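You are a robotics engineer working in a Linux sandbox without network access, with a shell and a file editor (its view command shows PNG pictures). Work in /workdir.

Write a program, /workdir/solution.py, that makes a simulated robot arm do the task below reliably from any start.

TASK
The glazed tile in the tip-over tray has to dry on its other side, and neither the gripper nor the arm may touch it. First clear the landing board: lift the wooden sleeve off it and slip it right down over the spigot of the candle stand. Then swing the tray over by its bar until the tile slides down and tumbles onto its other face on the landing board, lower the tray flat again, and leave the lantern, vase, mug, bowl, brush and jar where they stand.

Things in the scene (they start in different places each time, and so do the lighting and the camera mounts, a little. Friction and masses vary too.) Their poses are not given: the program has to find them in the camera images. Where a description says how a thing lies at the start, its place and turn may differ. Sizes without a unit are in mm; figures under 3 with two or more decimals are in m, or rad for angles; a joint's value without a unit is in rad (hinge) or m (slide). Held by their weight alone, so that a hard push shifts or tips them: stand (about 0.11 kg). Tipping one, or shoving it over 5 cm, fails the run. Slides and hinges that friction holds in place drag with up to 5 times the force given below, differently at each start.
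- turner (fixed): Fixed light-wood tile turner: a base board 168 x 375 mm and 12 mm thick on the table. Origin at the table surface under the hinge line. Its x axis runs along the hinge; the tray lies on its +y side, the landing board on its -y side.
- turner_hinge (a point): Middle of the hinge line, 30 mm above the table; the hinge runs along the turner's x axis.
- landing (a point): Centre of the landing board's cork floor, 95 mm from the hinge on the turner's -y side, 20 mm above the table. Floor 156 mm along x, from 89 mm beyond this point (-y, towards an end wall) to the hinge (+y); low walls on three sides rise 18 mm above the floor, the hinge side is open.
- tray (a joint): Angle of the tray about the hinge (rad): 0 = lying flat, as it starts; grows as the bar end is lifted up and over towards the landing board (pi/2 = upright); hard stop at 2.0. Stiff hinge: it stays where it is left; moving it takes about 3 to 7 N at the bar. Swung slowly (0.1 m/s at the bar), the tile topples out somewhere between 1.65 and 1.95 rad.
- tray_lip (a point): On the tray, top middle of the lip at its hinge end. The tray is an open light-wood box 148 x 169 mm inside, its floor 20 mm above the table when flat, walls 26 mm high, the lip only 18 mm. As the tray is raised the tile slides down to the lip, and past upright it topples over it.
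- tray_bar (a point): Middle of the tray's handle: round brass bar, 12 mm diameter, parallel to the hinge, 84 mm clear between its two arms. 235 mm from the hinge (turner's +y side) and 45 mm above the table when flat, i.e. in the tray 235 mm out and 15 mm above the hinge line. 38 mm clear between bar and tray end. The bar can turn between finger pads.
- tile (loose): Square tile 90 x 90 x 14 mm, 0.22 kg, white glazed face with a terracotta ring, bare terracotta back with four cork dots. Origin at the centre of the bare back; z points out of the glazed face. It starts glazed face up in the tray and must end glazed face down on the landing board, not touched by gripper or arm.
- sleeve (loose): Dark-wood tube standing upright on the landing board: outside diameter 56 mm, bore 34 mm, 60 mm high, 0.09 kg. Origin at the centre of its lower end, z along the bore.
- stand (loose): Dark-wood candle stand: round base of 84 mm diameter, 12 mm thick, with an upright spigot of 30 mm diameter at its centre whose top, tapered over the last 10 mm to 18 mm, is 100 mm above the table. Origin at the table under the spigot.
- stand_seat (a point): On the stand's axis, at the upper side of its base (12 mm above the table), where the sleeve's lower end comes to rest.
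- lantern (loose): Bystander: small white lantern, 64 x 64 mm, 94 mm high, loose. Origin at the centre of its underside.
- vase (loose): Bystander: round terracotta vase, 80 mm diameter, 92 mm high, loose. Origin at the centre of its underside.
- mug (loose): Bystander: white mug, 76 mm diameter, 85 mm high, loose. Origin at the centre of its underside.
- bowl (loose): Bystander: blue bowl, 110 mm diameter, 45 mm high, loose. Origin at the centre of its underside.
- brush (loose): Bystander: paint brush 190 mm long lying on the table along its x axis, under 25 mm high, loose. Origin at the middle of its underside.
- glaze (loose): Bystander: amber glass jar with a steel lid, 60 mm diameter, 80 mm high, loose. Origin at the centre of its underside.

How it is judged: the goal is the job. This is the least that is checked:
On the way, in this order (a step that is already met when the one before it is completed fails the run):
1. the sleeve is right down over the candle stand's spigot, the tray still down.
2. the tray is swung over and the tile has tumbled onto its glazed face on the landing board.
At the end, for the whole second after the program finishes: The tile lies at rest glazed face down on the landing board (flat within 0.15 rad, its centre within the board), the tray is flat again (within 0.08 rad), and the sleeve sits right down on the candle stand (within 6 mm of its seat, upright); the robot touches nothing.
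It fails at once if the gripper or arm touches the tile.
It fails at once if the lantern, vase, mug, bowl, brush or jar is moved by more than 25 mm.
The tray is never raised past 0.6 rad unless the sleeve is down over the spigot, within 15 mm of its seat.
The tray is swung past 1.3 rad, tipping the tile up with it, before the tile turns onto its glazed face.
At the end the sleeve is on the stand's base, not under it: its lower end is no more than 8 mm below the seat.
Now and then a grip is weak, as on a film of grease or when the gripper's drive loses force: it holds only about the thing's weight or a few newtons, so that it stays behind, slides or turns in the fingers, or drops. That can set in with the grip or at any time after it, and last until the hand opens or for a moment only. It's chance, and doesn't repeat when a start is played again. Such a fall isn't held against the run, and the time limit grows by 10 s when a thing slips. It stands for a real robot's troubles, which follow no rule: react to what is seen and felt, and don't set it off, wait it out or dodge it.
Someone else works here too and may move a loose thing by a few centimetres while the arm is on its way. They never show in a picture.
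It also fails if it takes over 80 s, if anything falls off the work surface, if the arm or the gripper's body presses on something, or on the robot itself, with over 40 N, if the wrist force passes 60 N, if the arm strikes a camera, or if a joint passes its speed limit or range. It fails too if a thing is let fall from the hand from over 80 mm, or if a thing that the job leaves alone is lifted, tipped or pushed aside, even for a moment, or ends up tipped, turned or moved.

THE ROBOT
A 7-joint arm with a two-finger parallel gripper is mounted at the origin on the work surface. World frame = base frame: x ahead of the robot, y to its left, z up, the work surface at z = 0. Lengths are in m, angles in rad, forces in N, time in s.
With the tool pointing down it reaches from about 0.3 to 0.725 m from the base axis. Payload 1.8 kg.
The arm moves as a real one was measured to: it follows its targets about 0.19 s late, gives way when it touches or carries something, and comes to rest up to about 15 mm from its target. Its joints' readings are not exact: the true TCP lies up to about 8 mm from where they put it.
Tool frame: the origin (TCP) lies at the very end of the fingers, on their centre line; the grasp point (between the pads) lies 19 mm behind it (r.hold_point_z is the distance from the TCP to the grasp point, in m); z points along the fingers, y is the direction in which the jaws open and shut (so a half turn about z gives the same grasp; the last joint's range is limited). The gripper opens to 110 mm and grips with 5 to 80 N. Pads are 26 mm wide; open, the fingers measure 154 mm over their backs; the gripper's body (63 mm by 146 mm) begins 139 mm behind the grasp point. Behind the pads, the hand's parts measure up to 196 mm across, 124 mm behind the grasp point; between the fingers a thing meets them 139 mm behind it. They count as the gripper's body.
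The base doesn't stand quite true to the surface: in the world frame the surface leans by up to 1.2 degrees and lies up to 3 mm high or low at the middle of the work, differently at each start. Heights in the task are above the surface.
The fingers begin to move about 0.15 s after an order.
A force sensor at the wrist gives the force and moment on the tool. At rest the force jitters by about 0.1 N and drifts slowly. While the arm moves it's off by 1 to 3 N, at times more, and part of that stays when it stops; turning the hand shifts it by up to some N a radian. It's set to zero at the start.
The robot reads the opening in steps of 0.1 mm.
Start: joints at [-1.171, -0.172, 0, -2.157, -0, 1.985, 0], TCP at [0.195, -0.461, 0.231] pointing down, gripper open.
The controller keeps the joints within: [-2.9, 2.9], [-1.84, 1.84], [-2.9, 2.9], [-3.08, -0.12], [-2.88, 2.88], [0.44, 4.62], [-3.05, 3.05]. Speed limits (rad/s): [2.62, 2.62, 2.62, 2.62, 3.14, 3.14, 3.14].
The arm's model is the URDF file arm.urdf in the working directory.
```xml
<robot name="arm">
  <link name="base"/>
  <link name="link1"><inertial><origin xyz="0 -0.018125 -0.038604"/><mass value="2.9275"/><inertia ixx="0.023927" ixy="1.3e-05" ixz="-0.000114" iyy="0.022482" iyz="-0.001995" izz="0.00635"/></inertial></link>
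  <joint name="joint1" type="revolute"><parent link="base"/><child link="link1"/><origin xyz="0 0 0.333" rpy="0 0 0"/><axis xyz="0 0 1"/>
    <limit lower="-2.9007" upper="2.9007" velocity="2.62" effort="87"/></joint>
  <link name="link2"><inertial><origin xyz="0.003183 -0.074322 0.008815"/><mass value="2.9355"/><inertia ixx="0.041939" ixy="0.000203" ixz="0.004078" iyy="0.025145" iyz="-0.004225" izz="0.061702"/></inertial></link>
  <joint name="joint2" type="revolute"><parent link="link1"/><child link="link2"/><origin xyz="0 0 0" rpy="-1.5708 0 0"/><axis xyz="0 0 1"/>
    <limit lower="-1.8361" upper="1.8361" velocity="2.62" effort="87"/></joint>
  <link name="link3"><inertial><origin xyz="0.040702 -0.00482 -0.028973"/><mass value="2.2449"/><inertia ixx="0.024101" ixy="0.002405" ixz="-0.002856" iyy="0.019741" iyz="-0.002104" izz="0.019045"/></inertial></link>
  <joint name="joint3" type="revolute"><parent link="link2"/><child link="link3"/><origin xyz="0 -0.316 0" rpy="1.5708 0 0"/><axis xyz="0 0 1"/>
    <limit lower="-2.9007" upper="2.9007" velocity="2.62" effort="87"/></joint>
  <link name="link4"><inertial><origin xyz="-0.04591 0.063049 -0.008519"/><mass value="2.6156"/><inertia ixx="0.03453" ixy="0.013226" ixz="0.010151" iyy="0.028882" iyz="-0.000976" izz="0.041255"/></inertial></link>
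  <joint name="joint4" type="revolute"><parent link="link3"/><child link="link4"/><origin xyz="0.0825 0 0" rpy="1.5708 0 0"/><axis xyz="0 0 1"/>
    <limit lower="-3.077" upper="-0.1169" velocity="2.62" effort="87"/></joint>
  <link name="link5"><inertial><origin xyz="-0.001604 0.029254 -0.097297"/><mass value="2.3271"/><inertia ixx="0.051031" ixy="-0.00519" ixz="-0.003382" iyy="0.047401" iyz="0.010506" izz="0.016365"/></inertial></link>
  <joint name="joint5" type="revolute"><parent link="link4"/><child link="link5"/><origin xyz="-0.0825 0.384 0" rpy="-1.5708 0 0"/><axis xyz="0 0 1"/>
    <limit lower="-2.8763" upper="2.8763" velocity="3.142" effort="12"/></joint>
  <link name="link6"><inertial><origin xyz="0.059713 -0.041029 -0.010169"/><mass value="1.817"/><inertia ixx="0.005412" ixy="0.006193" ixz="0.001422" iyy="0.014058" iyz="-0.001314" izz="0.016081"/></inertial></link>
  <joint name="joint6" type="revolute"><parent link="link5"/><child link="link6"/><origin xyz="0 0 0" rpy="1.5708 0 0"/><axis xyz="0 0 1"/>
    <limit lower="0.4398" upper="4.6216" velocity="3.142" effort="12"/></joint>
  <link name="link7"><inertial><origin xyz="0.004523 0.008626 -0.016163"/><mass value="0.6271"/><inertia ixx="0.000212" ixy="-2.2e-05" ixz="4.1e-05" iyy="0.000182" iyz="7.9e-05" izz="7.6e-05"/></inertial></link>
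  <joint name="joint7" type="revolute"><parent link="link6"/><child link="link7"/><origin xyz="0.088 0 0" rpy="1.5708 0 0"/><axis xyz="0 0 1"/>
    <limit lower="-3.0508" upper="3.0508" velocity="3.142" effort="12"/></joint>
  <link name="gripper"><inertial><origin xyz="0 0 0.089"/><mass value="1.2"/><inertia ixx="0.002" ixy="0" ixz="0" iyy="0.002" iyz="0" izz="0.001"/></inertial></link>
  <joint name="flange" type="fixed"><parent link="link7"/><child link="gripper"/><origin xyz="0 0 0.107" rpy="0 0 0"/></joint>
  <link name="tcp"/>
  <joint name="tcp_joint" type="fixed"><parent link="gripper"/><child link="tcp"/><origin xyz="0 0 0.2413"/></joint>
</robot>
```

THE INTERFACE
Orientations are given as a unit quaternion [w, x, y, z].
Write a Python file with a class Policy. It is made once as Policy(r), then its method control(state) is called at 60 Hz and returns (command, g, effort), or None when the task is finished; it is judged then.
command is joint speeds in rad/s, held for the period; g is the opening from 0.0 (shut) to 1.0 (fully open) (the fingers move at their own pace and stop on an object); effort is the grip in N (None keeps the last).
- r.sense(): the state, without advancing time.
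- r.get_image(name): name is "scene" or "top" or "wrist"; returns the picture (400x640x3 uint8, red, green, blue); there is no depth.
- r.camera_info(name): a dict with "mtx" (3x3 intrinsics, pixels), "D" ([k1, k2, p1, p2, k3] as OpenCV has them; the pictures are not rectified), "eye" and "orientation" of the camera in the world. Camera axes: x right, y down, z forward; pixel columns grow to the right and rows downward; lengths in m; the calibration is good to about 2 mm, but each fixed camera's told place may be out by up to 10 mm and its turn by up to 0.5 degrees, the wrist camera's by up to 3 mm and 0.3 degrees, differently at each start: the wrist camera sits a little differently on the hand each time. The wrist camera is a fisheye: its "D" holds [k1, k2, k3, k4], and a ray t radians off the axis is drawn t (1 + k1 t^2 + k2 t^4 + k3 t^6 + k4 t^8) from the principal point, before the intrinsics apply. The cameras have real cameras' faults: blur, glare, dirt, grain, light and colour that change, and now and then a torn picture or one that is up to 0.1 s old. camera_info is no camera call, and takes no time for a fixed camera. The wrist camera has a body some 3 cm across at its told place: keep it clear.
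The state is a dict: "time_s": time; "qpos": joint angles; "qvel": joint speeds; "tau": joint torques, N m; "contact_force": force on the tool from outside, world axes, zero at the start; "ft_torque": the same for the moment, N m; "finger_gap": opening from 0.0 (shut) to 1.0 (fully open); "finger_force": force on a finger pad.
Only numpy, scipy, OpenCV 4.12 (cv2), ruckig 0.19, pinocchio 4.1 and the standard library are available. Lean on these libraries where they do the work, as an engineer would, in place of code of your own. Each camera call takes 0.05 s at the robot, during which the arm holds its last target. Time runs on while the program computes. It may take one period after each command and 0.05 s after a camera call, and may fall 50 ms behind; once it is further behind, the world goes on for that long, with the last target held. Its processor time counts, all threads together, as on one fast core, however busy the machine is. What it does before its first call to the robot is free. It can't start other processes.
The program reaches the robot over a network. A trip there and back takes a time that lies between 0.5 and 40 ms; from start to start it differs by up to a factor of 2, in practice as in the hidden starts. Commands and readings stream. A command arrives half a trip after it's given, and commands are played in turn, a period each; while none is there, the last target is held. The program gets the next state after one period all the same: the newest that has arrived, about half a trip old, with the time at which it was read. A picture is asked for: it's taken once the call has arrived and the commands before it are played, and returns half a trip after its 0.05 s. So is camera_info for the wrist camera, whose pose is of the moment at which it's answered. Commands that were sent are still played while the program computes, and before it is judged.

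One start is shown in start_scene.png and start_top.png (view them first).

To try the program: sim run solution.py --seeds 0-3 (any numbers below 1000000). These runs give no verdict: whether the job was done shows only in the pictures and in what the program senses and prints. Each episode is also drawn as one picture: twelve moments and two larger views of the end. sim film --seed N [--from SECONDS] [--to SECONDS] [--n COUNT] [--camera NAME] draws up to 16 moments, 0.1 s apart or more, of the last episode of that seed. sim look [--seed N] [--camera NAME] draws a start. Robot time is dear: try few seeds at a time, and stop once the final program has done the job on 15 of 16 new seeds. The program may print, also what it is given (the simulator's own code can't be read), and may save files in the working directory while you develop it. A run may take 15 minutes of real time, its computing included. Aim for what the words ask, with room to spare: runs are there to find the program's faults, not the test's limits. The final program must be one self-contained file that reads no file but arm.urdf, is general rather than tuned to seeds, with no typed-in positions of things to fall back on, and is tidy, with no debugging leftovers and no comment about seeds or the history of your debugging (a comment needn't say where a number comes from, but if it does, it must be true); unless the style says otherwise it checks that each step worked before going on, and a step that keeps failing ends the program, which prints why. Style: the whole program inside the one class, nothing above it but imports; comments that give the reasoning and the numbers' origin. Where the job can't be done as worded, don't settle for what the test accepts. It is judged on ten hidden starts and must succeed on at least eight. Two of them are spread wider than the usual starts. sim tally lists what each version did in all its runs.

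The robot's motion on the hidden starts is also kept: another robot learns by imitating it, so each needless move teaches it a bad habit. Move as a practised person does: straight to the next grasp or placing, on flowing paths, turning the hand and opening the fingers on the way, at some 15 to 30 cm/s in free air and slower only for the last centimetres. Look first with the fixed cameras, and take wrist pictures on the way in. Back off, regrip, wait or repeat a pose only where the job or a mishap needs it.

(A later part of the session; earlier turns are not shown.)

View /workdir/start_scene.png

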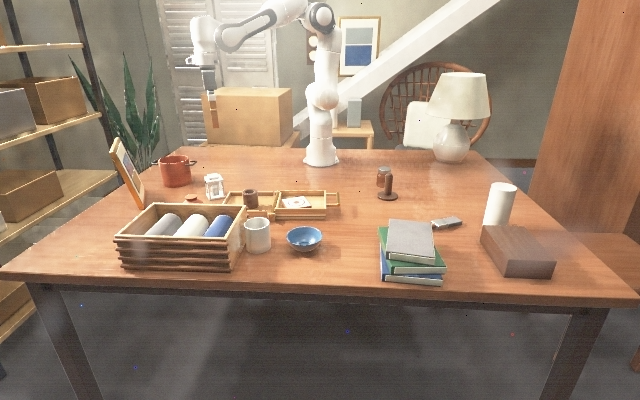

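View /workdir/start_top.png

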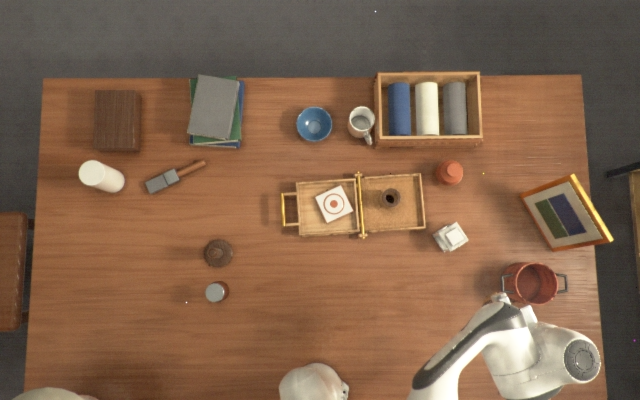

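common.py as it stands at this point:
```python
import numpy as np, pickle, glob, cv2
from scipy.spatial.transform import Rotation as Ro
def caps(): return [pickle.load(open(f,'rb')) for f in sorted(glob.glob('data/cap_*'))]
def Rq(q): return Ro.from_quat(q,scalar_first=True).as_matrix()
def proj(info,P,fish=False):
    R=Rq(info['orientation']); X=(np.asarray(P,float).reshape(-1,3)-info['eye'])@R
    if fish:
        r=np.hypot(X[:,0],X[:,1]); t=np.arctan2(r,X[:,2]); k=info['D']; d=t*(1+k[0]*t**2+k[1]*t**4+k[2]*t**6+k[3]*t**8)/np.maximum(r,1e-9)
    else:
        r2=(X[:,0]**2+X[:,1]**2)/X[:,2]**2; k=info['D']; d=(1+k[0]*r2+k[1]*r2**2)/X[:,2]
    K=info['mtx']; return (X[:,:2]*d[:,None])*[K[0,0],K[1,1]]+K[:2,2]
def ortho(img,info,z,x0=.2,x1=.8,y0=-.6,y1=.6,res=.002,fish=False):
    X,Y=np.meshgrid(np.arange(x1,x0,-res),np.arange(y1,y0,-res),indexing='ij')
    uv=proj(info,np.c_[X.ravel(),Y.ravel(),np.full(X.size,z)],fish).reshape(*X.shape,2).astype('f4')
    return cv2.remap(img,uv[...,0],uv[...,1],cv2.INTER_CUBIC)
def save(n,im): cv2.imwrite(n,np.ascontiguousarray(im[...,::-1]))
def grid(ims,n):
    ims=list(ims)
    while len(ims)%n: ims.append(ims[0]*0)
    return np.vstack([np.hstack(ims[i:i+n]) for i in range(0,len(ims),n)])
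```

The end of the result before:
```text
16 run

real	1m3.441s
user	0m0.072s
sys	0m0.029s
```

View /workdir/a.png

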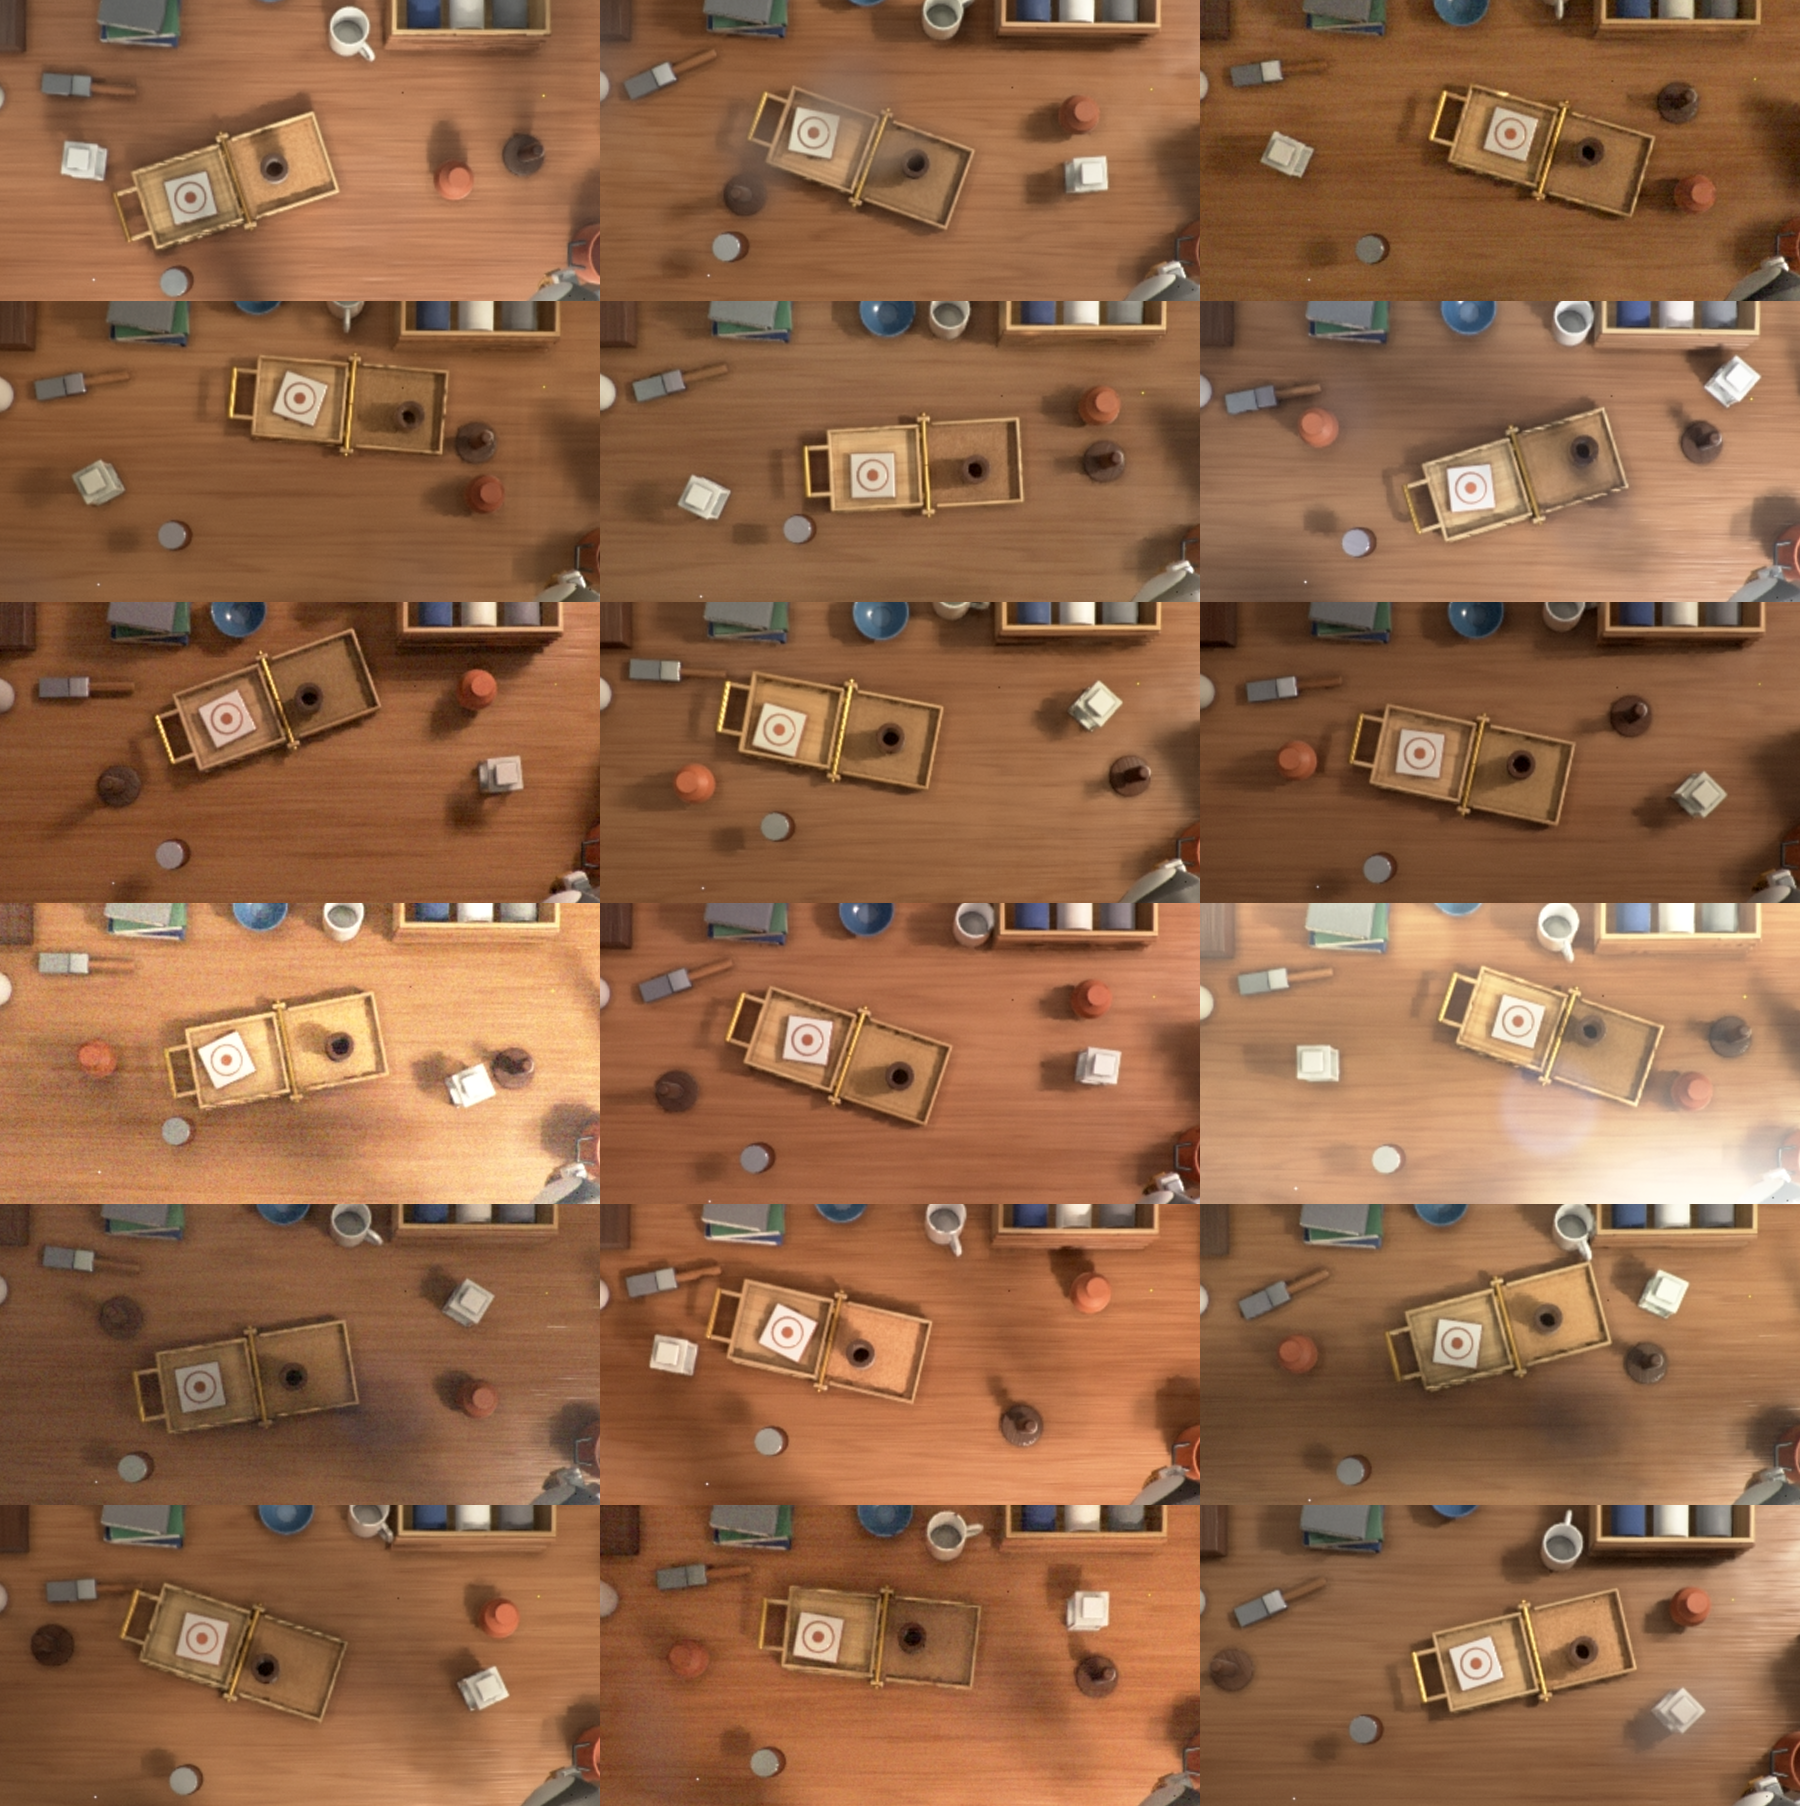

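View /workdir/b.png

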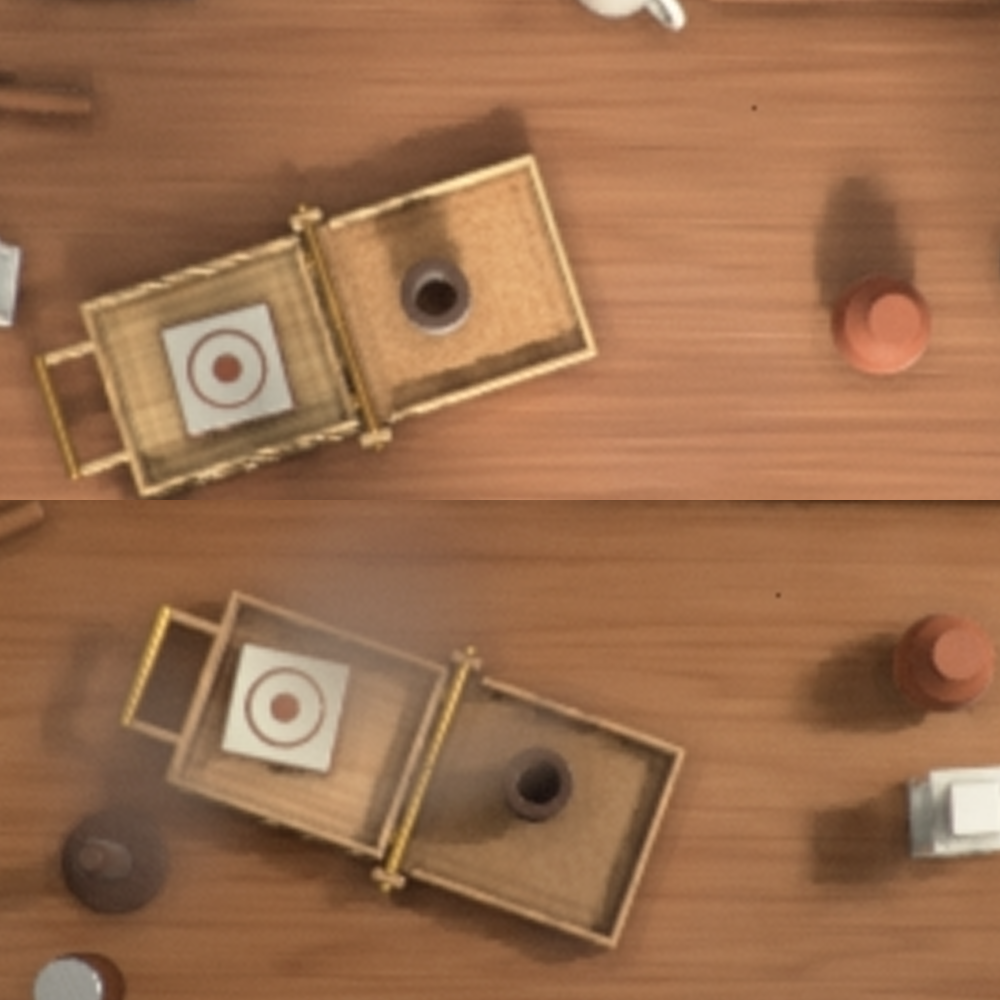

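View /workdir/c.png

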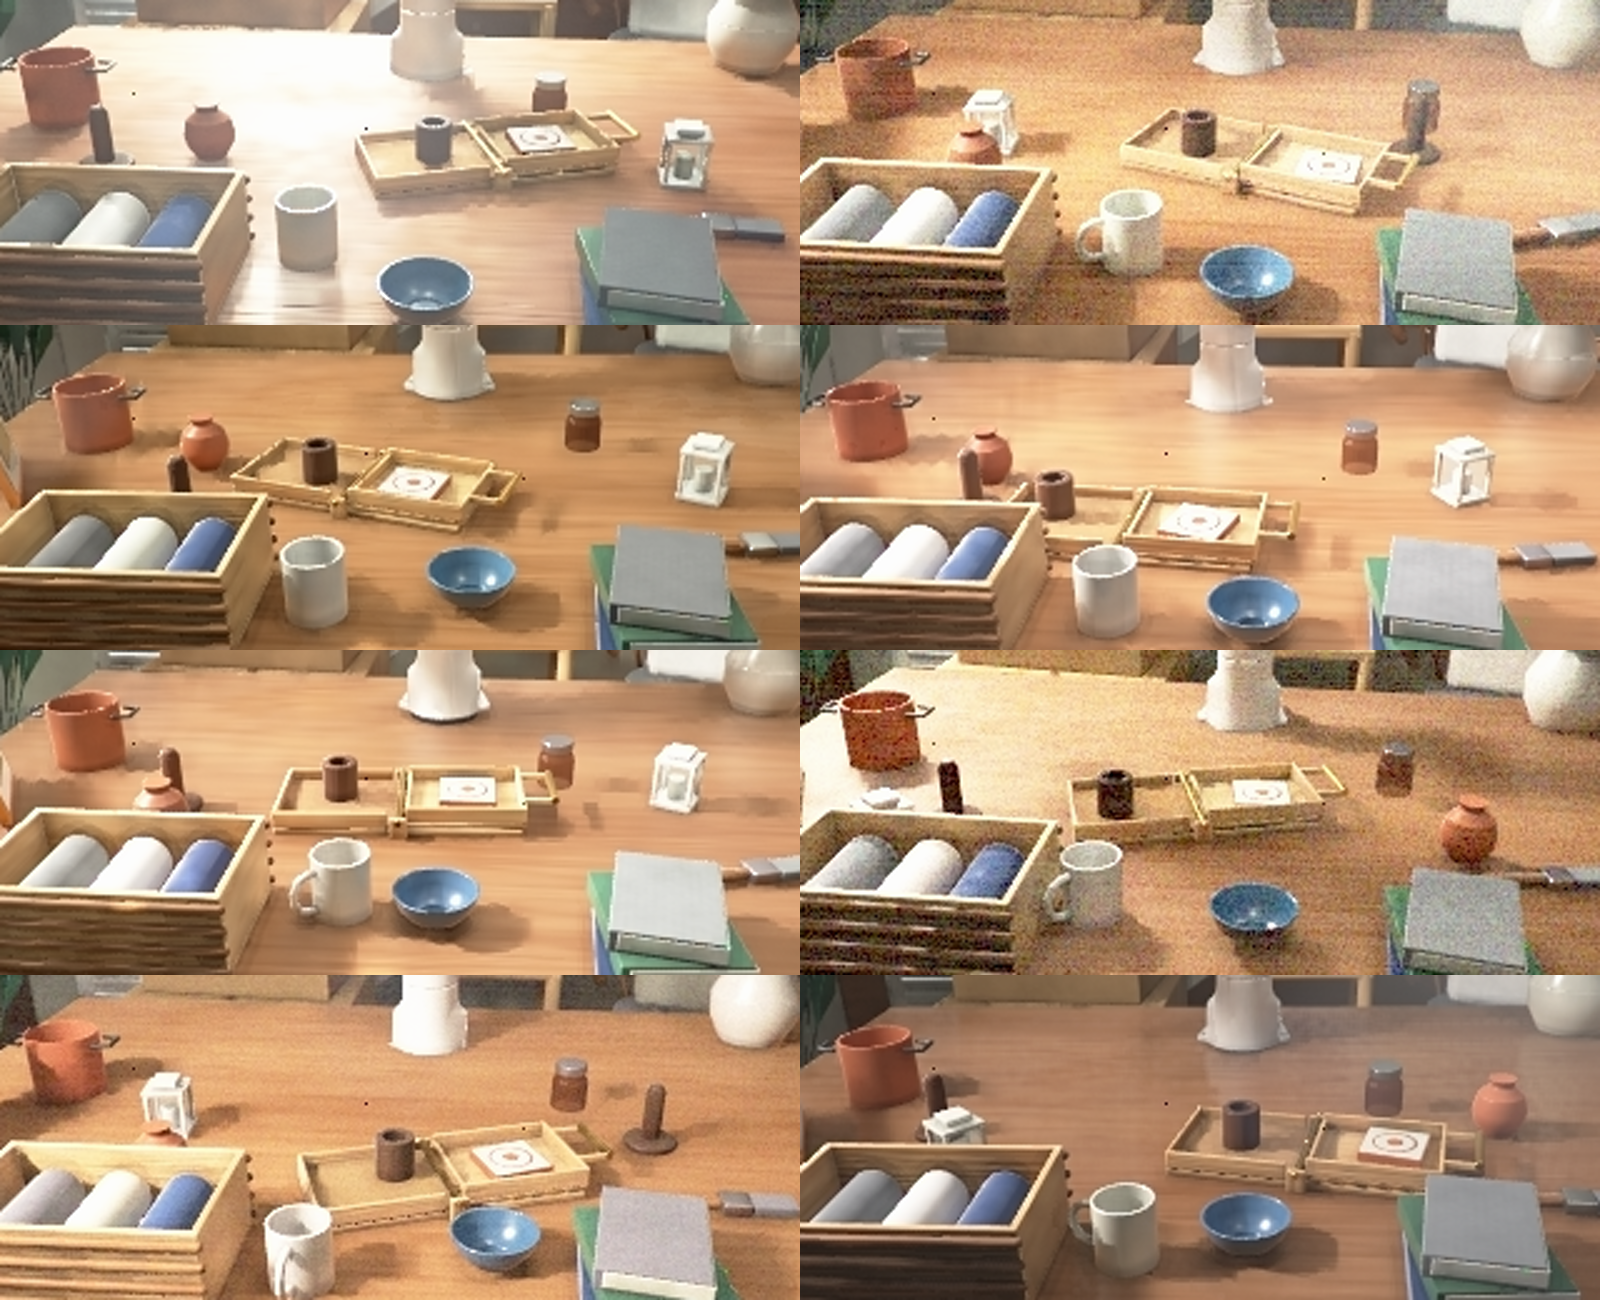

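```bash
cd /workdir; cat > p1.py <<'E'
from common import *
import time
C=caps()
L=[((-77,5),(-77,188)),((77,5),(77,188)),((-77,188),(77,188)),((-45,235),(45,235)),((-45,190),(-45,235)),((45,190),(45,235)),((-95,0),(95,0)),((-81,-15),(-81,-187)),((81,-15),(81,-187)),((-81,-187),(81,-187))]
res=.004
out=[];al=[];poses=[]
for c in C:
    t=time.time()
    img=((c['top'][0].astype('f4')+c['top'][1])/2)
    o=ortho(img,c['top_info'],.042,.1,.9,-.62,.62,res)
    g=np.log(np.maximum(o[...,1],0)+10)
    f=np.clip(cv2.GaussianBlur(g,(0,0),.6)-cv2.GaussianBlur(g,(0,0),2.0),-.08,.08)
    best=(-1,)
    for a in np.radians(np.arange(-180,180,2.5)):
        T=np.zeros((131,131),'u1'); R=np.array([[np.cos(a),-np.sin(a)],[np.sin(a),np.cos(a)]])
        for p,q in L:
            pp=[tuple(np.round((65-(R@np.array(u)/1000/res)[::-1])*16).astype(int)) for u in (p,q)]
            cv2.line(T,*pp,255,1,cv2.LINE_AA,4)
        T=T.astype('f4'); T/=T.sum()
        s=cv2.matchTemplate(f,T,cv2.TM_CCORR); _,m,_,l=cv2.minMaxLoc(s)
        if m>best[0]: best=(m,a,.9-(l[1]+65)*res,.62-(l[0]+65)*res)
    print(np.round(best,3),time.time()-t); poses.append(best[1:])
    _,a,x,y=best
    X,Y=np.meshgrid(np.arange(.13,-.13,-.0005),np.arange(.28,-.22,-.0005),indexing='ij')
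    P=np.c_[x+np.cos(a)*X.ravel()-np.sin(a)*Y.ravel(),y+np.sin(a)*X.ravel()+np.cos(a)*Y.ravel(),np.full(X.size,.042)]
    uv=proj(c['top_info'],P).reshape(*X.shape,2).astype('f4')
    al.append(cv2.remap(img,uv[...,0],uv[...,1],cv2.INTER_CUBIC))
save('a.png',np.mean(al,0).clip(0,255).astype('u1'))
import pinocchio as pin
m=pin.buildModelFromUrdf('arm.urdf');d=m.createData();pin.framesForwardKinematics(m,d,C[0]['state']['qpos']);T=d.oMf[m.getFrameId('tcp')]
print(T, T.inverse()*pin.SE3(Rq(C[0]['wrist_info']['orientation']),C[0]['wrist_info']['eye']))
E
python p1.py
```

View /workdir/a.png

```text
[0.055 0.305 0.436 0.128] 0.6620833873748779
[ 0.062 -0.349  0.484  0.056] 0.5875372886657715
[ 0.06  -0.305  0.5   -0.104] 0.724740743637085
[ 0.061 -0.087  0.592 -0.1  ] 0.7277326583862305
[ 0.062  0.044  0.472 -0.052] 0.7289931774139404
[ 0.054  0.305  0.452 -0.052] 0.7385222911834717
[0.069 0.349 0.604 0.044] 0.6757287979125977
[ 0.061 -0.175  0.544  0.116] 0.7227811813354492
[ 0.069 -0.218  0.476  0.052] 0.6119544506072998
[0.054 0.175 0.504 0.024] 0.6841473579406738
[ 0.062 -0.305  0.496  0.1  ] 0.6988933086395264
[ 0.05  -0.349  0.532 -0.12 ] 0.7149553298950195
[0.059 0.175 0.452 0.084] 0.6909058094024658
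[ 0.064 -0.218  0.524  0.14 ] 0.6873202323913574
[ 0.07   0.262  0.552 -0.016] 0.6910934448242188
[ 0.056 -0.305  0.504  0.112] 0.6878902912139893
[ 0.051 -0.131  0.532  0.036] 0.6833336353302002
[ 0.063  0.218  0.508 -0.068] 0.682164192199707
  R =
   0.389813   -0.920894 0.000665573
  -0.920892   -0.389813 -0.00184355
 0.00195716 0.000105719   -0.999998
  p =  0.195142 -0.461023  0.231933
   R =
 0.000495143    -0.980055    -0.198728
           1  0.000439757  0.000322837
-0.000229005    -0.198728     0.980055
  p =  0.0652684 0.00610235  -0.221931
```

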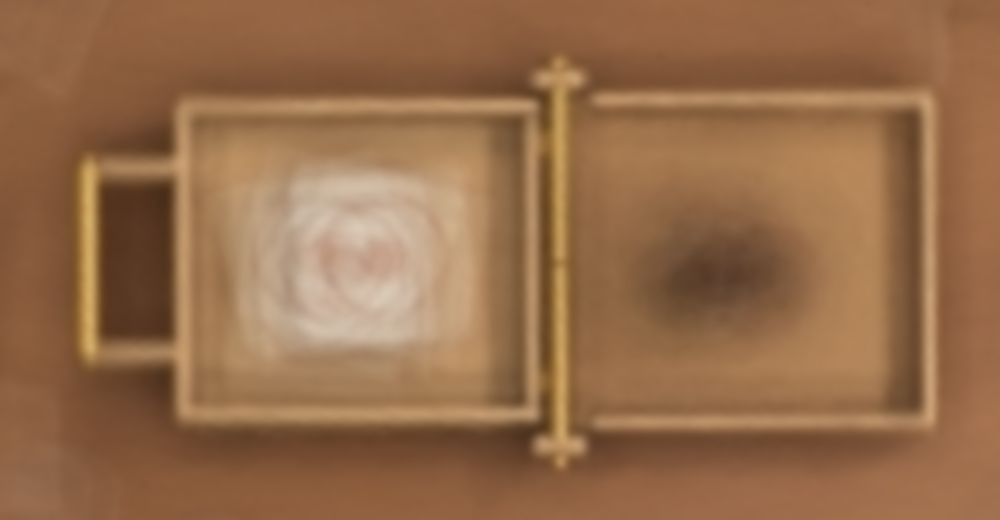

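```bash
cd /workdir; cat > p2.py <<'E'
from common import *
import time
C=caps()
res=.003
def disc(o,r):
    g=cv2.GaussianBlur(np.log(np.maximum(o[...,0],0)+10),(0,0),.7)
    gx=cv2.Sobel(g,-1,1,0)/8; gy=cv2.Sobel(g,-1,0,1)/8
    n=np.hypot(gx,gy)+.02
    k=int(r/res)+3; Y,X=np.mgrid[-k:k+1,-k:k+1]; D=np.hypot(X,Y)+1e-6
    w=np.exp(-.5*((D-r/res)/.7)**2); w/=w.sum()
    s=cv2.filter2D(gx/n,-1,(w*X/D))+cv2.filter2D(gy/n,-1,(w*Y/D))
    wi=(D<r/res-2)*1.;wo=(D>r/res+1)*(D<r/res+3)*1.
    return s,cv2.filter2D(g,-1,wo/wo.sum()-wi/wi.sum())
ims=[]
for c in C:
    img=((c['top'][0].astype('f4')+c['top'][1])/2)
    o=ortho(img,c['top_info'],.01,.2,.8,-.65,.65,res)
    s,dk=disc(o,.042); v=o.clip(0,255).astype('u1').copy(); L=[]
    for i in range(3):
        _,m,_,l=cv2.minMaxLoc(s); L.append((round(m,2),round(float(dk[l[1],l[0]]),2))); cv2.circle(s,l,15,0,-1); cv2.circle(v,l,17,[(0,255,0),(0,0,255),(0,255,255)][i])
    o=ortho(img,c['top_info'],.065,.2,.8,-.65,.65,res)
    s,dk=disc(o,.028)
    for i in range(2):
        _,m,_,l=cv2.minMaxLoc(s); L.append((round(m,2),round(float(dk[l[1],l[0]]),2))); cv2.circle(s,l,15,0,-1); cv2.circle(v,l,11,[(255,255,255),(255,0,0)][i])
    print(L); ims.append(v)
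save('a.png',grid(ims,3))
E
python p2.py
```

View /workdir/a.png

```text
[(0.83, 0.49), (0.62, 0.28), (0.61, 0.48), (0.83, 0.71), (0.82, 0.52)]
[(0.71, 0.23), (0.65, 0.35), (0.59, 0.28), (0.79, 0.56), (0.76, 0.57)]
[(0.76, 0.58), (0.63, 0.34), (0.56, 0.24), (0.74, 0.67), (0.7, 0.43)]
[(0.68, 0.38), (0.61, 0.27), (0.58, 0.41), (0.69, 0.31), (0.63, 0.37)]
[(0.65, 0.44), (0.61, 0.3), (0.56, 0.47), (0.77, 0.49), (0.72, 0.58)]
[(0.79, 0.53), (0.64, 0.54), (0.61, 0.57), (0.84, 0.71), (0.79, 0.55)]
[(0.74, 0.34), (0.61, 0.59), (0.59, 0.3), (0.69, 0.62), (0.62, 0.24)]
[(0.74, 0.64), (0.6, 0.3), (0.57, 0.59), (0.74, 0.79), (0.65, 0.48)]
[(0.77, 0.51), (0.57, 0.51), (0.56, 0.27), (0.84, 0.98), (0.67, 0.43)]
[(0.75, 0.5), (0.54, 0.28), (0.51, 0.19), (0.83, 0.81), (0.74, 0.4)]
[(0.82, 0.37), (0.63, 0.41), (0.61, 0.31), (0.85, 0.94), (0.65, 0.4)]
[(0.71, 0.33), (0.49, 0.31), (0.49, 0.16), (0.7, 0.34), (0.6, 0.32)]
[(0.71, 0.42), (0.66, 0.21), (0.6, 0.34), (0.8, 0.72), (0.8, 0.5)]
[(0.74, 0.4), (0.66, 0.43), (0.55, 0.15), (0.85, 0.9), (0.78, 0.5)]
[(0.64, 0.36), (0.64, 0.42), (0.57, 0.53), (0.8, 0.74), (0.75, 0.47)]
[(0.84, 0.46), (0.59, 0.25), (0.57, 0.32), (0.76, 0.32), (0.73, 0.84)]
[(0.74, 0.43), (0.56, 0.22), (0.56, 0.15), (0.8, 0.78), (0.8, 0.57)]
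[(0.65, 0.44), (0.63, 0.29), (0.58, 0.2), (0.78, 0.5), (0.74, 0.51)]
```

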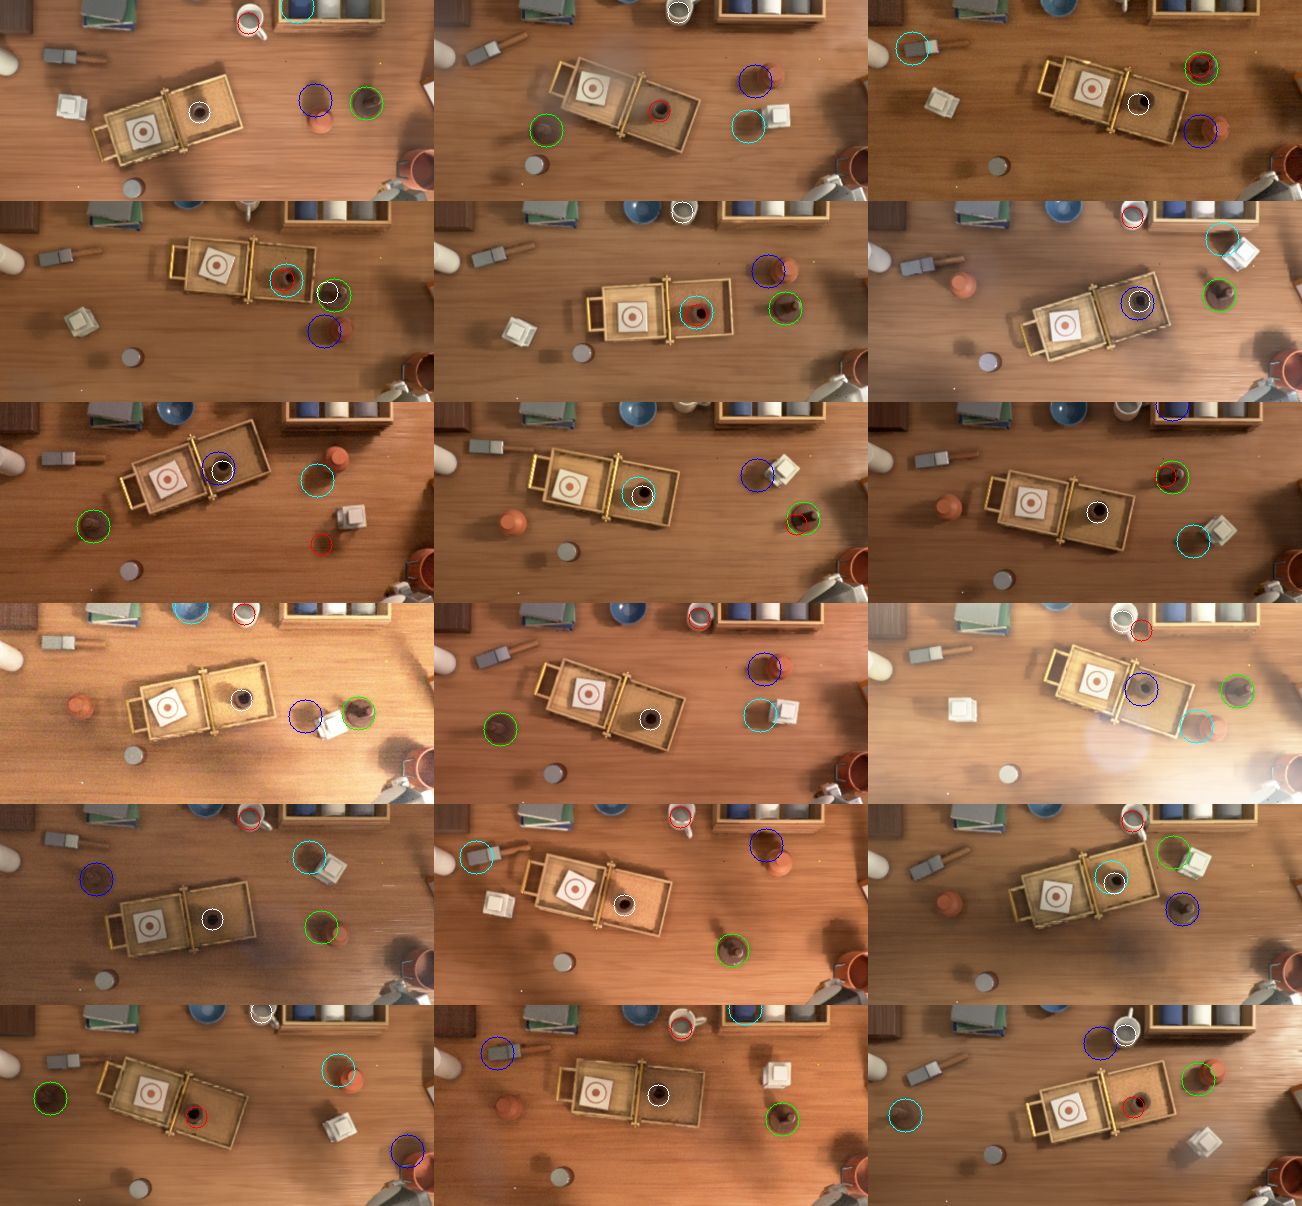

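```bash
cd /workdir; cat > p3.py <<'E'
from common import *
C=caps()
res=.003
def disc(g,r,soft):
    gx=cv2.Sobel(g,-1,1,0)/8; gy=cv2.Sobel(g,-1,0,1)/8
    n=np.hypot(gx,gy)+soft
    k=int(r/res)+3; Y,X=np.mgrid[-k:k+1,-k:k+1]; D=np.hypot(X,Y)+1e-6
    w=np.exp(-.5*((D-r/res)/.7)**2); w/=w.sum()
    return cv2.filter2D(gx/n,-1,(w*X/D))+cv2.filter2D(gy/n,-1,(w*Y/D))
ims=[];i2=[]
for c in C:
    img=((c['top'][0].astype('f4')+c['top'][1])/2)
    o=ortho(img,c['top_info'],.01,.2,.8,-.65,.65,res)
    l=np.log(o.clip(0,255)+10)
    g=cv2.GaussianBlur(l[...,0],(0,0),.7); ch=cv2.GaussianBlur(l[...,0]-l[...,2],(0,0),1.0)
    s1=disc(g,.042,.02); s2=disc(ch,.042,.01)
    s=s1+.5*s2; v=cv2.cvtColor(((ch-np.median(ch))*300+128).clip(0,255).astype('u1'),cv2.COLOR_GRAY2RGB); L=[]
    sc=cv2.GaussianBlur(np.log((c['scene'][0][...,0].astype('f4')+c['scene'][1][...,0])/2+10),(0,0),.7)
    for i in range(4):
        _,m,_,p=cv2.minMaxLoc(s); x,y=.8-p[1]*res,.65-p[0]*res
        best=-9
        for dy in np.arange(-.025,.026,.004):
          for dz in (-.012,0,.012):
            f=lambda oy,zs: cv2.remap(sc,*proj(c['scene_info'],[(x,y+dy+oy,z+dz) for z in zs]).astype('f4').T[:,:,None],cv2.INTER_LINEAR).ravel()
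            zs=np.linspace(.05,.09,5); mid=np.maximum(f(-.006,zs),f(.006,zs))
            best=max(best,np.minimum(f(-.022,zs)-mid,f(.022,zs)-mid).clip(-.3,.3).mean())
        L.append((round(m,2),round(float(s1[p[1],p[0]]),2),round(float(best),2))); cv2.circle(s,p,15,0,-1); cv2.circle(v,p,19,[(0,255,0),(0,0,255),(0,255,255),(255,0,0)][i])
    print(L); ims.append(v)
save('a.png',grid(ims,3))
E
python p3.py
```

View /workdir/a.png

```text
[(1.24, 0.83, 0.22), (0.93, 0.6, 0.05), (0.7, 0.4, 0.01), (0.68, 0.53, -0.0)]
[(1.05, 0.71, 0.27), (0.65, 0.54, 0.25), (0.63, 0.5, 0.0), (0.57, 0.37, -0.1)]
[(1.03, 0.69, 0.3), (0.78, 0.49, 0.02), (0.57, 0.43, -0.01), (0.55, 0.38, 0.19)]
[(1.06, 0.67, 0.18), (0.68, 0.36, 0.0), (0.59, 0.54, 0.21), (0.56, 0.37, 0.18)]
[(0.83, 0.55, 0.3), (0.71, 0.5, 0.02), (0.63, 0.42, -0.06), (0.6, 0.56, 0.19)]
[(1.13, 0.79, 0.3), (0.85, 0.64, 0.17), (0.78, 0.51, 0.01), (0.74, 0.54, 0.03)]
[(0.98, 0.7, 0.3), (0.64, 0.41, 0.02), (0.61, 0.56, 0.06), (0.59, 0.44, -0.0)]
[(0.59, 0.53, 0.27), (0.58, 0.71, 0.3), (0.55, 0.38, 0.03), (0.52, 0.51, -0.01)]
[(0.67, 0.57, 0.11), (0.65, 0.46, 0.02), (0.64, 0.77, 0.29), (0.58, 0.32, -0.05)]
[(0.99, 0.75, 0.3), (0.79, 0.51, 0.08), (0.59, 0.47, 0.05), (0.55, 0.37, -0.01)]
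[(1.17, 0.82, 0.3), (0.63, 0.53, 0.17), (0.62, 0.35, 0.01), (0.61, 0.4, 0.0)]
[(1.09, 0.71, 0.3), (0.74, 0.49, 0.09), (0.7, 0.46, -0.01), (0.66, 0.4, -0.02)]
[(1.0, 0.66, 0.3), (0.74, 0.7, 0.07), (0.7, 0.5, 0.08), (0.65, 0.45, 0.2)]
[(1.09, 0.71, 0.3), (0.73, 0.45, -0.01), (0.58, 0.38, -0.1), (0.53, 0.44, -0.01)]
[(1.04, 0.64, 0.3), (0.75, 0.57, 0.15), (0.7, 0.51, 0.05), (0.63, 0.49, 0.1)]
[(0.78, 0.74, 0.3), (0.78, 0.5, 0.02), (0.74, 0.46, 0.03), (0.58, 0.43, 0.3)]
[(1.05, 0.74, 0.3), (0.85, 0.53, -0.01), (0.72, 0.45, 0.05), (0.64, 0.53, -0.02)]
[(0.82, 0.56, 0.3), (0.72, 0.55, -0.0), (0.61, 0.56, 0.08), (0.59, 0.46, 0.25)]
```

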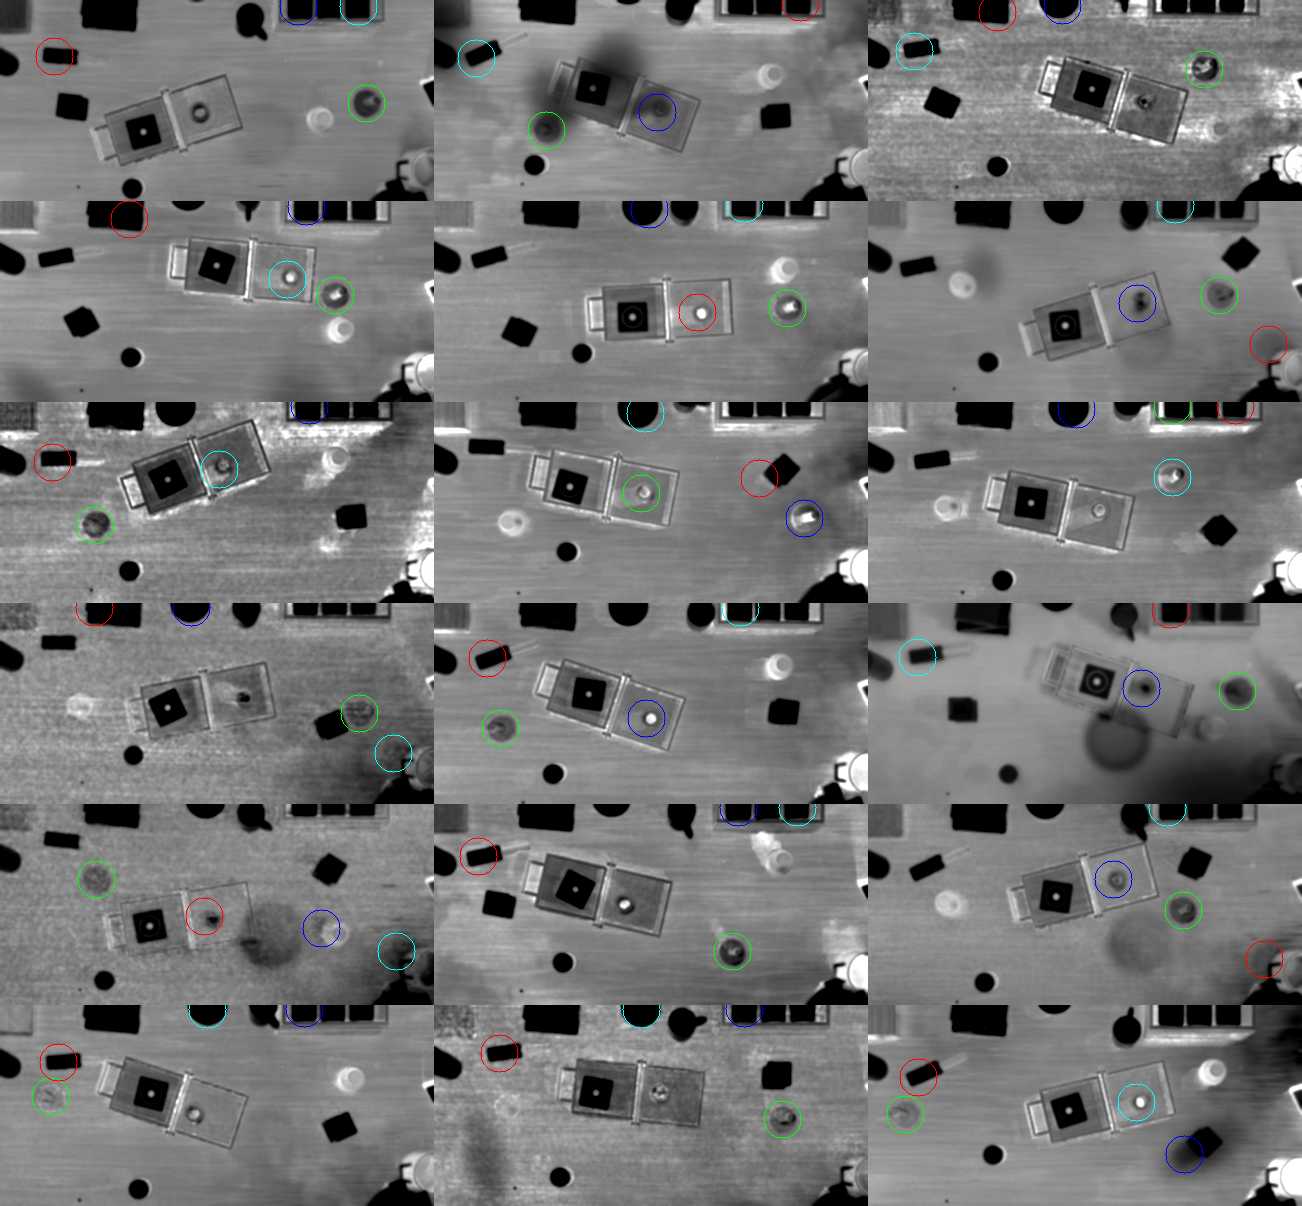

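```bash
cd /workdir; cat > explore.py <<'E'
import numpy as np, cv2, pickle, time, pinocchio as pin
from ruckig import Ruckig, InputParameter, OutputParameter, Result
from scipy.spatial.transform import Rotation as Ro
def Rq(q): return Ro.from_quat(q,scalar_first=True).as_matrix()
def proj(info,P):
    R=Rq(info['orientation']); X=(np.asarray(P,float).reshape(-1,3)-info['eye'])@R
    r2=(X[:,0]**2+X[:,1]**2)/X[:,2]**2; k=info['D']; d=(1+k[0]*r2+k[1]*r2**2)/X[:,2]
    K=info['mtx']; return (X[:,:2]*d[:,None])*[K[0,0],K[1,1]]+K[:2,2]
def ortho(img,info,z,x0,x1,y0,y1,res):
    X,Y=np.meshgrid(np.arange(x1,x0,-res),np.arange(y1,y0,-res),indexing='ij')
    uv=proj(info,np.c_[X.ravel(),Y.ravel(),np.full(X.size,z)]).reshape(*X.shape,2).astype('f4')
    return cv2.remap(img,uv[...,0],uv[...,1],cv2.INTER_CUBIC)
def disc(g,r,res,soft=.02):
    gx=cv2.Sobel(g,-1,1,0)/8; gy=cv2.Sobel(g,-1,0,1)/8
    n=np.hypot(gx,gy)+soft
    k=int(r/res)+3; Y,X=np.mgrid[-k:k+1,-k:k+1]; D=np.hypot(X,Y)+1e-6
    w=np.exp(-.5*((D-r/res)/.7)**2); w/=w.sum()
    return cv2.filter2D(gx/n,-1,(w*X/D))+cv2.filter2D(gy/n,-1,(w*Y/D))
L=[((-77,5),(-77,188)),((77,5),(77,188)),((-77,188),(77,188)),((-45,235),(45,235)),((-45,190),(-45,235)),((45,190),(45,235)),((-95,0),(95,0)),((-81,-15),(-81,-187)),((81,-15),(81,-187)),((-81,-187),(81,-187))]
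class Policy:
    def __init__(s,r):
        s.r=r; s.m=pin.buildModelFromUrdf('arm.urdf'); s.d=s.m.createData(); s.f=s.m.getFrameId('tcp')
        s.st=r.sense(); s.q=s.st['qpos'].copy(); s.qt=s.q.copy(); s.trim=np.zeros(7)
        T=s.fk(s.q); s.otg=Ruckig(4,1/60); s.i=InputParameter(4); s.o=OutputParameter(4)
        s.i.current_position=[*T.translation,np.arctan2(T.rotation[1,0],T.rotation[0,0])]; s.i.target_position=s.i.current_position
        s.i.max_velocity=[.25,.25,.25,1.2]; s.i.max_acceleration=[.7,.7,.7,3]; s.i.max_jerk=[4,4,4,20]
        s.g=1.;s.e=30;s.log=[];s.pics=[];s.job=s.run();s.done=True
    def fk(s,q): pin.framesForwardKinematics(s.m,s.d,q); return s.d.oMf[s.f].copy()
    def pic(s,tag,n='wrist'):
        t=s.r.sense()['time_s']; im=s.r.get_image(n); t1=s.r.sense()['time_s']; info=s.r.camera_info(n); s.pics.append((tag,n,im,info,t,t1,s.r.sense()))
        return im,info
    def go(s,p,wait=.8,v=.25):
        s.i.target_position=list(p); s.i.max_velocity=[v,v,v,1.2]; yield
        while not s.done: yield
        for _ in range(int(wait*60)): yield
    def run(s):
        im,info=s.pic('top','top'); img=im.astype('f4'); res=.004
        g=np.log(ortho(img,info,.042,.1,.9,-.62,.62,res)[...,1].clip(0)+10)
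        f=np.clip(cv2.GaussianBlur(g,(0,0),.6)-cv2.GaussianBlur(g,(0,0),2.0),-.08,.08); best=(-1,)
        for a in np.radians(np.arange(-40,40,1.5)):
            T=np.zeros((131,131),'u1'); R=np.array([[np.cos(a),-np.sin(a)],[np.sin(a),np.cos(a)]])
            for p,q in L: cv2.line(T,*[tuple(np.round((65-(R@np.array(u)/1000/res)[::-1])*16).astype(int)) for u in (p,q)],255,1,cv2.LINE_AA,4)
            T=T.astype('f4'); T/=T.sum(); _,m,_,l=cv2.minMaxLoc(cv2.matchTemplate(f,T,cv2.TM_CCORR))
            if m>best[0]: best=(m,a,.9-(l[1]+65)*res,.62-(l[0]+65)*res)
        _,a,x,y=best; ey=np.array([-np.sin(a),np.cos(a)]); h=np.array([x,y]); c=h-.095*ey; res=.003
        g=cv2.GaussianBlur(np.log(ortho(img,info,.065,c[0]-.09,c[0]+.09,c[1]-.09,c[1]+.09,res)[...,0].clip(0)+10),(0,0),.7)
        l=cv2.minMaxLoc(disc(g,.028,res))[3]; sl=c+.09-np.array(l[::-1])*res
        g=cv2.GaussianBlur(np.log(ortho(img,info,.01,.25,.7,-.6,.6,res)[...,0].clip(0)+10),(0,0),.7)
        l=cv2.minMaxLoc(disc(g,.042,res))[3]; sd=np.array([.7,.6])-np.array(l[::-1])*res
        print(best,sl,sd); s.est=(best,sl,sd)
        yield from s.go([*sl,.2,a]); s.pic('sl')
        yield from s.go([*sl,.11,a]); s.pic('sl')
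        yield from s.go([*sl,.045,a]); s.pic('sl')
        s.g=0
        yield from s.go([*sl,.045,a],1.2); s.pic('grip')
        yield from s.go([*sl,.17,a]); s.pic('held')
        yield from s.go([*(sd-[.05,0]),.17,0]); s.pic('sd')
        yield from s.go([*sd,.15,0]); s.pic('sd')
        yield from s.go([*sl,.17,a],0)
        yield from s.go([*sl,.046,a]); s.g=.8
        yield from s.go([*sl,.046,a])
        yield from s.go([*sl,.17,a],0); s.g=.3
        b=h+.235*ey
        yield from s.go([*b,.17,a]); s.pic('bar')
        yield from s.go([*b,.08,a]); s.pic('bar')
        pickle.dump((s.log,s.pics,s.est),open('data/ex_%d.pkl'%time.time_ns(),'wb'))
    def control(s,st):
        s.st=st
        try: next(s.job)
        except StopIteration: return None
        s.done=s.otg.update(s.i,s.o)==Result.Finished; s.o.pass_to_input(s.i); p=np.array(s.o.new_position)
        R=Ro.from_euler('z',p[3]).as_matrix()@np.diag([1,-1,-1.])
        for _ in range(2):
            T=s.fk(s.q); J=pin.computeFrameJacobian(s.m,s.d,s.q,s.f,pin.LOCAL_WORLD_ALIGNED)
            e=np.r_[p[:3]-T.translation,pin.log3(R@T.rotation.T)]; Ji=np.linalg.pinv(J)
            n=np.zeros(7); n[2]=-.02*s.q[2]
            s.q=s.q+Ji@e+n-Ji@J@n
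        v=(s.q-s.qt)*60; s.qt=s.q.copy()
        s.log.append(dict(st,ref=p,qr=s.q.copy(),tcp=s.fk(st['qpos']).translation))
        return v,s.g,s.e
E
time sim run explore.py --seeds 2-4; ls data/ex* pics
```

```text
seed 2: ran (23.76 s, 0.12 s of it while the program computed)
  peaks (forces smoothed over 0.04 s; joint_speed as a share of its limit): {'wrist_N': 9.85, 'joint_speed': 0.32}; upsets: ['stand was moved 19 mm at 10.4 s']
  printed:
    (0.06361271440982819, np.float64(-0.2792526803190927), 0.5, -0.10399999999999998) [ 0.48881445 -0.16231986] [ 0.595 -0.351]
seed 3: ran (24.42 s)
  peaks (forces smoothed over 0.04 s; joint_speed as a share of its limit): {'wrist_N': 26.98, 'joint_speed': 0.22}; upsets: ['stand was moved 25 mm at 0.9 s']
  printed:
    (0.06619712710380554, np.float64(0.061086523819801536), 0.47200000000000003, -0.052000000000000046) [ 0.45679961 -0.13782281] [ 0.481 -0.399]
seed 4: ran (23.87 s, 0.07 s of it while the program computed)
  peaks (forces smoothed over 0.04 s; joint_speed as a share of its limit): {'wrist_N': 10.49, 'joint_speed': 0.19}
  printed:
    (0.0622638463973999, np.float64(-0.09599310885968812), 0.5920000000000001, -0.09999999999999998) [ 0.56189465 -0.20056264] [ 0.517 -0.354]
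seed 2 drawn, picture: /workdir/pics/film_21_2.png
seed 3 drawn, picture: /workdir/pics/film_21_3.png
seed 4 drawn, picture: /workdir/pics/film_21_4.png
3 run
data/ex_1799217192129937277.pkl
data/ex_1799217197074145113.pkl
data/ex_1799217208238155299.pkl

pics:
film_21_2.png
film_21_3.png
film_21_4.png
look_1.png
look_2.png
look_3.png
look_4.png
look_5.png

real	1m7.024s
user	0m0.062s
sys	0m0.004s
```

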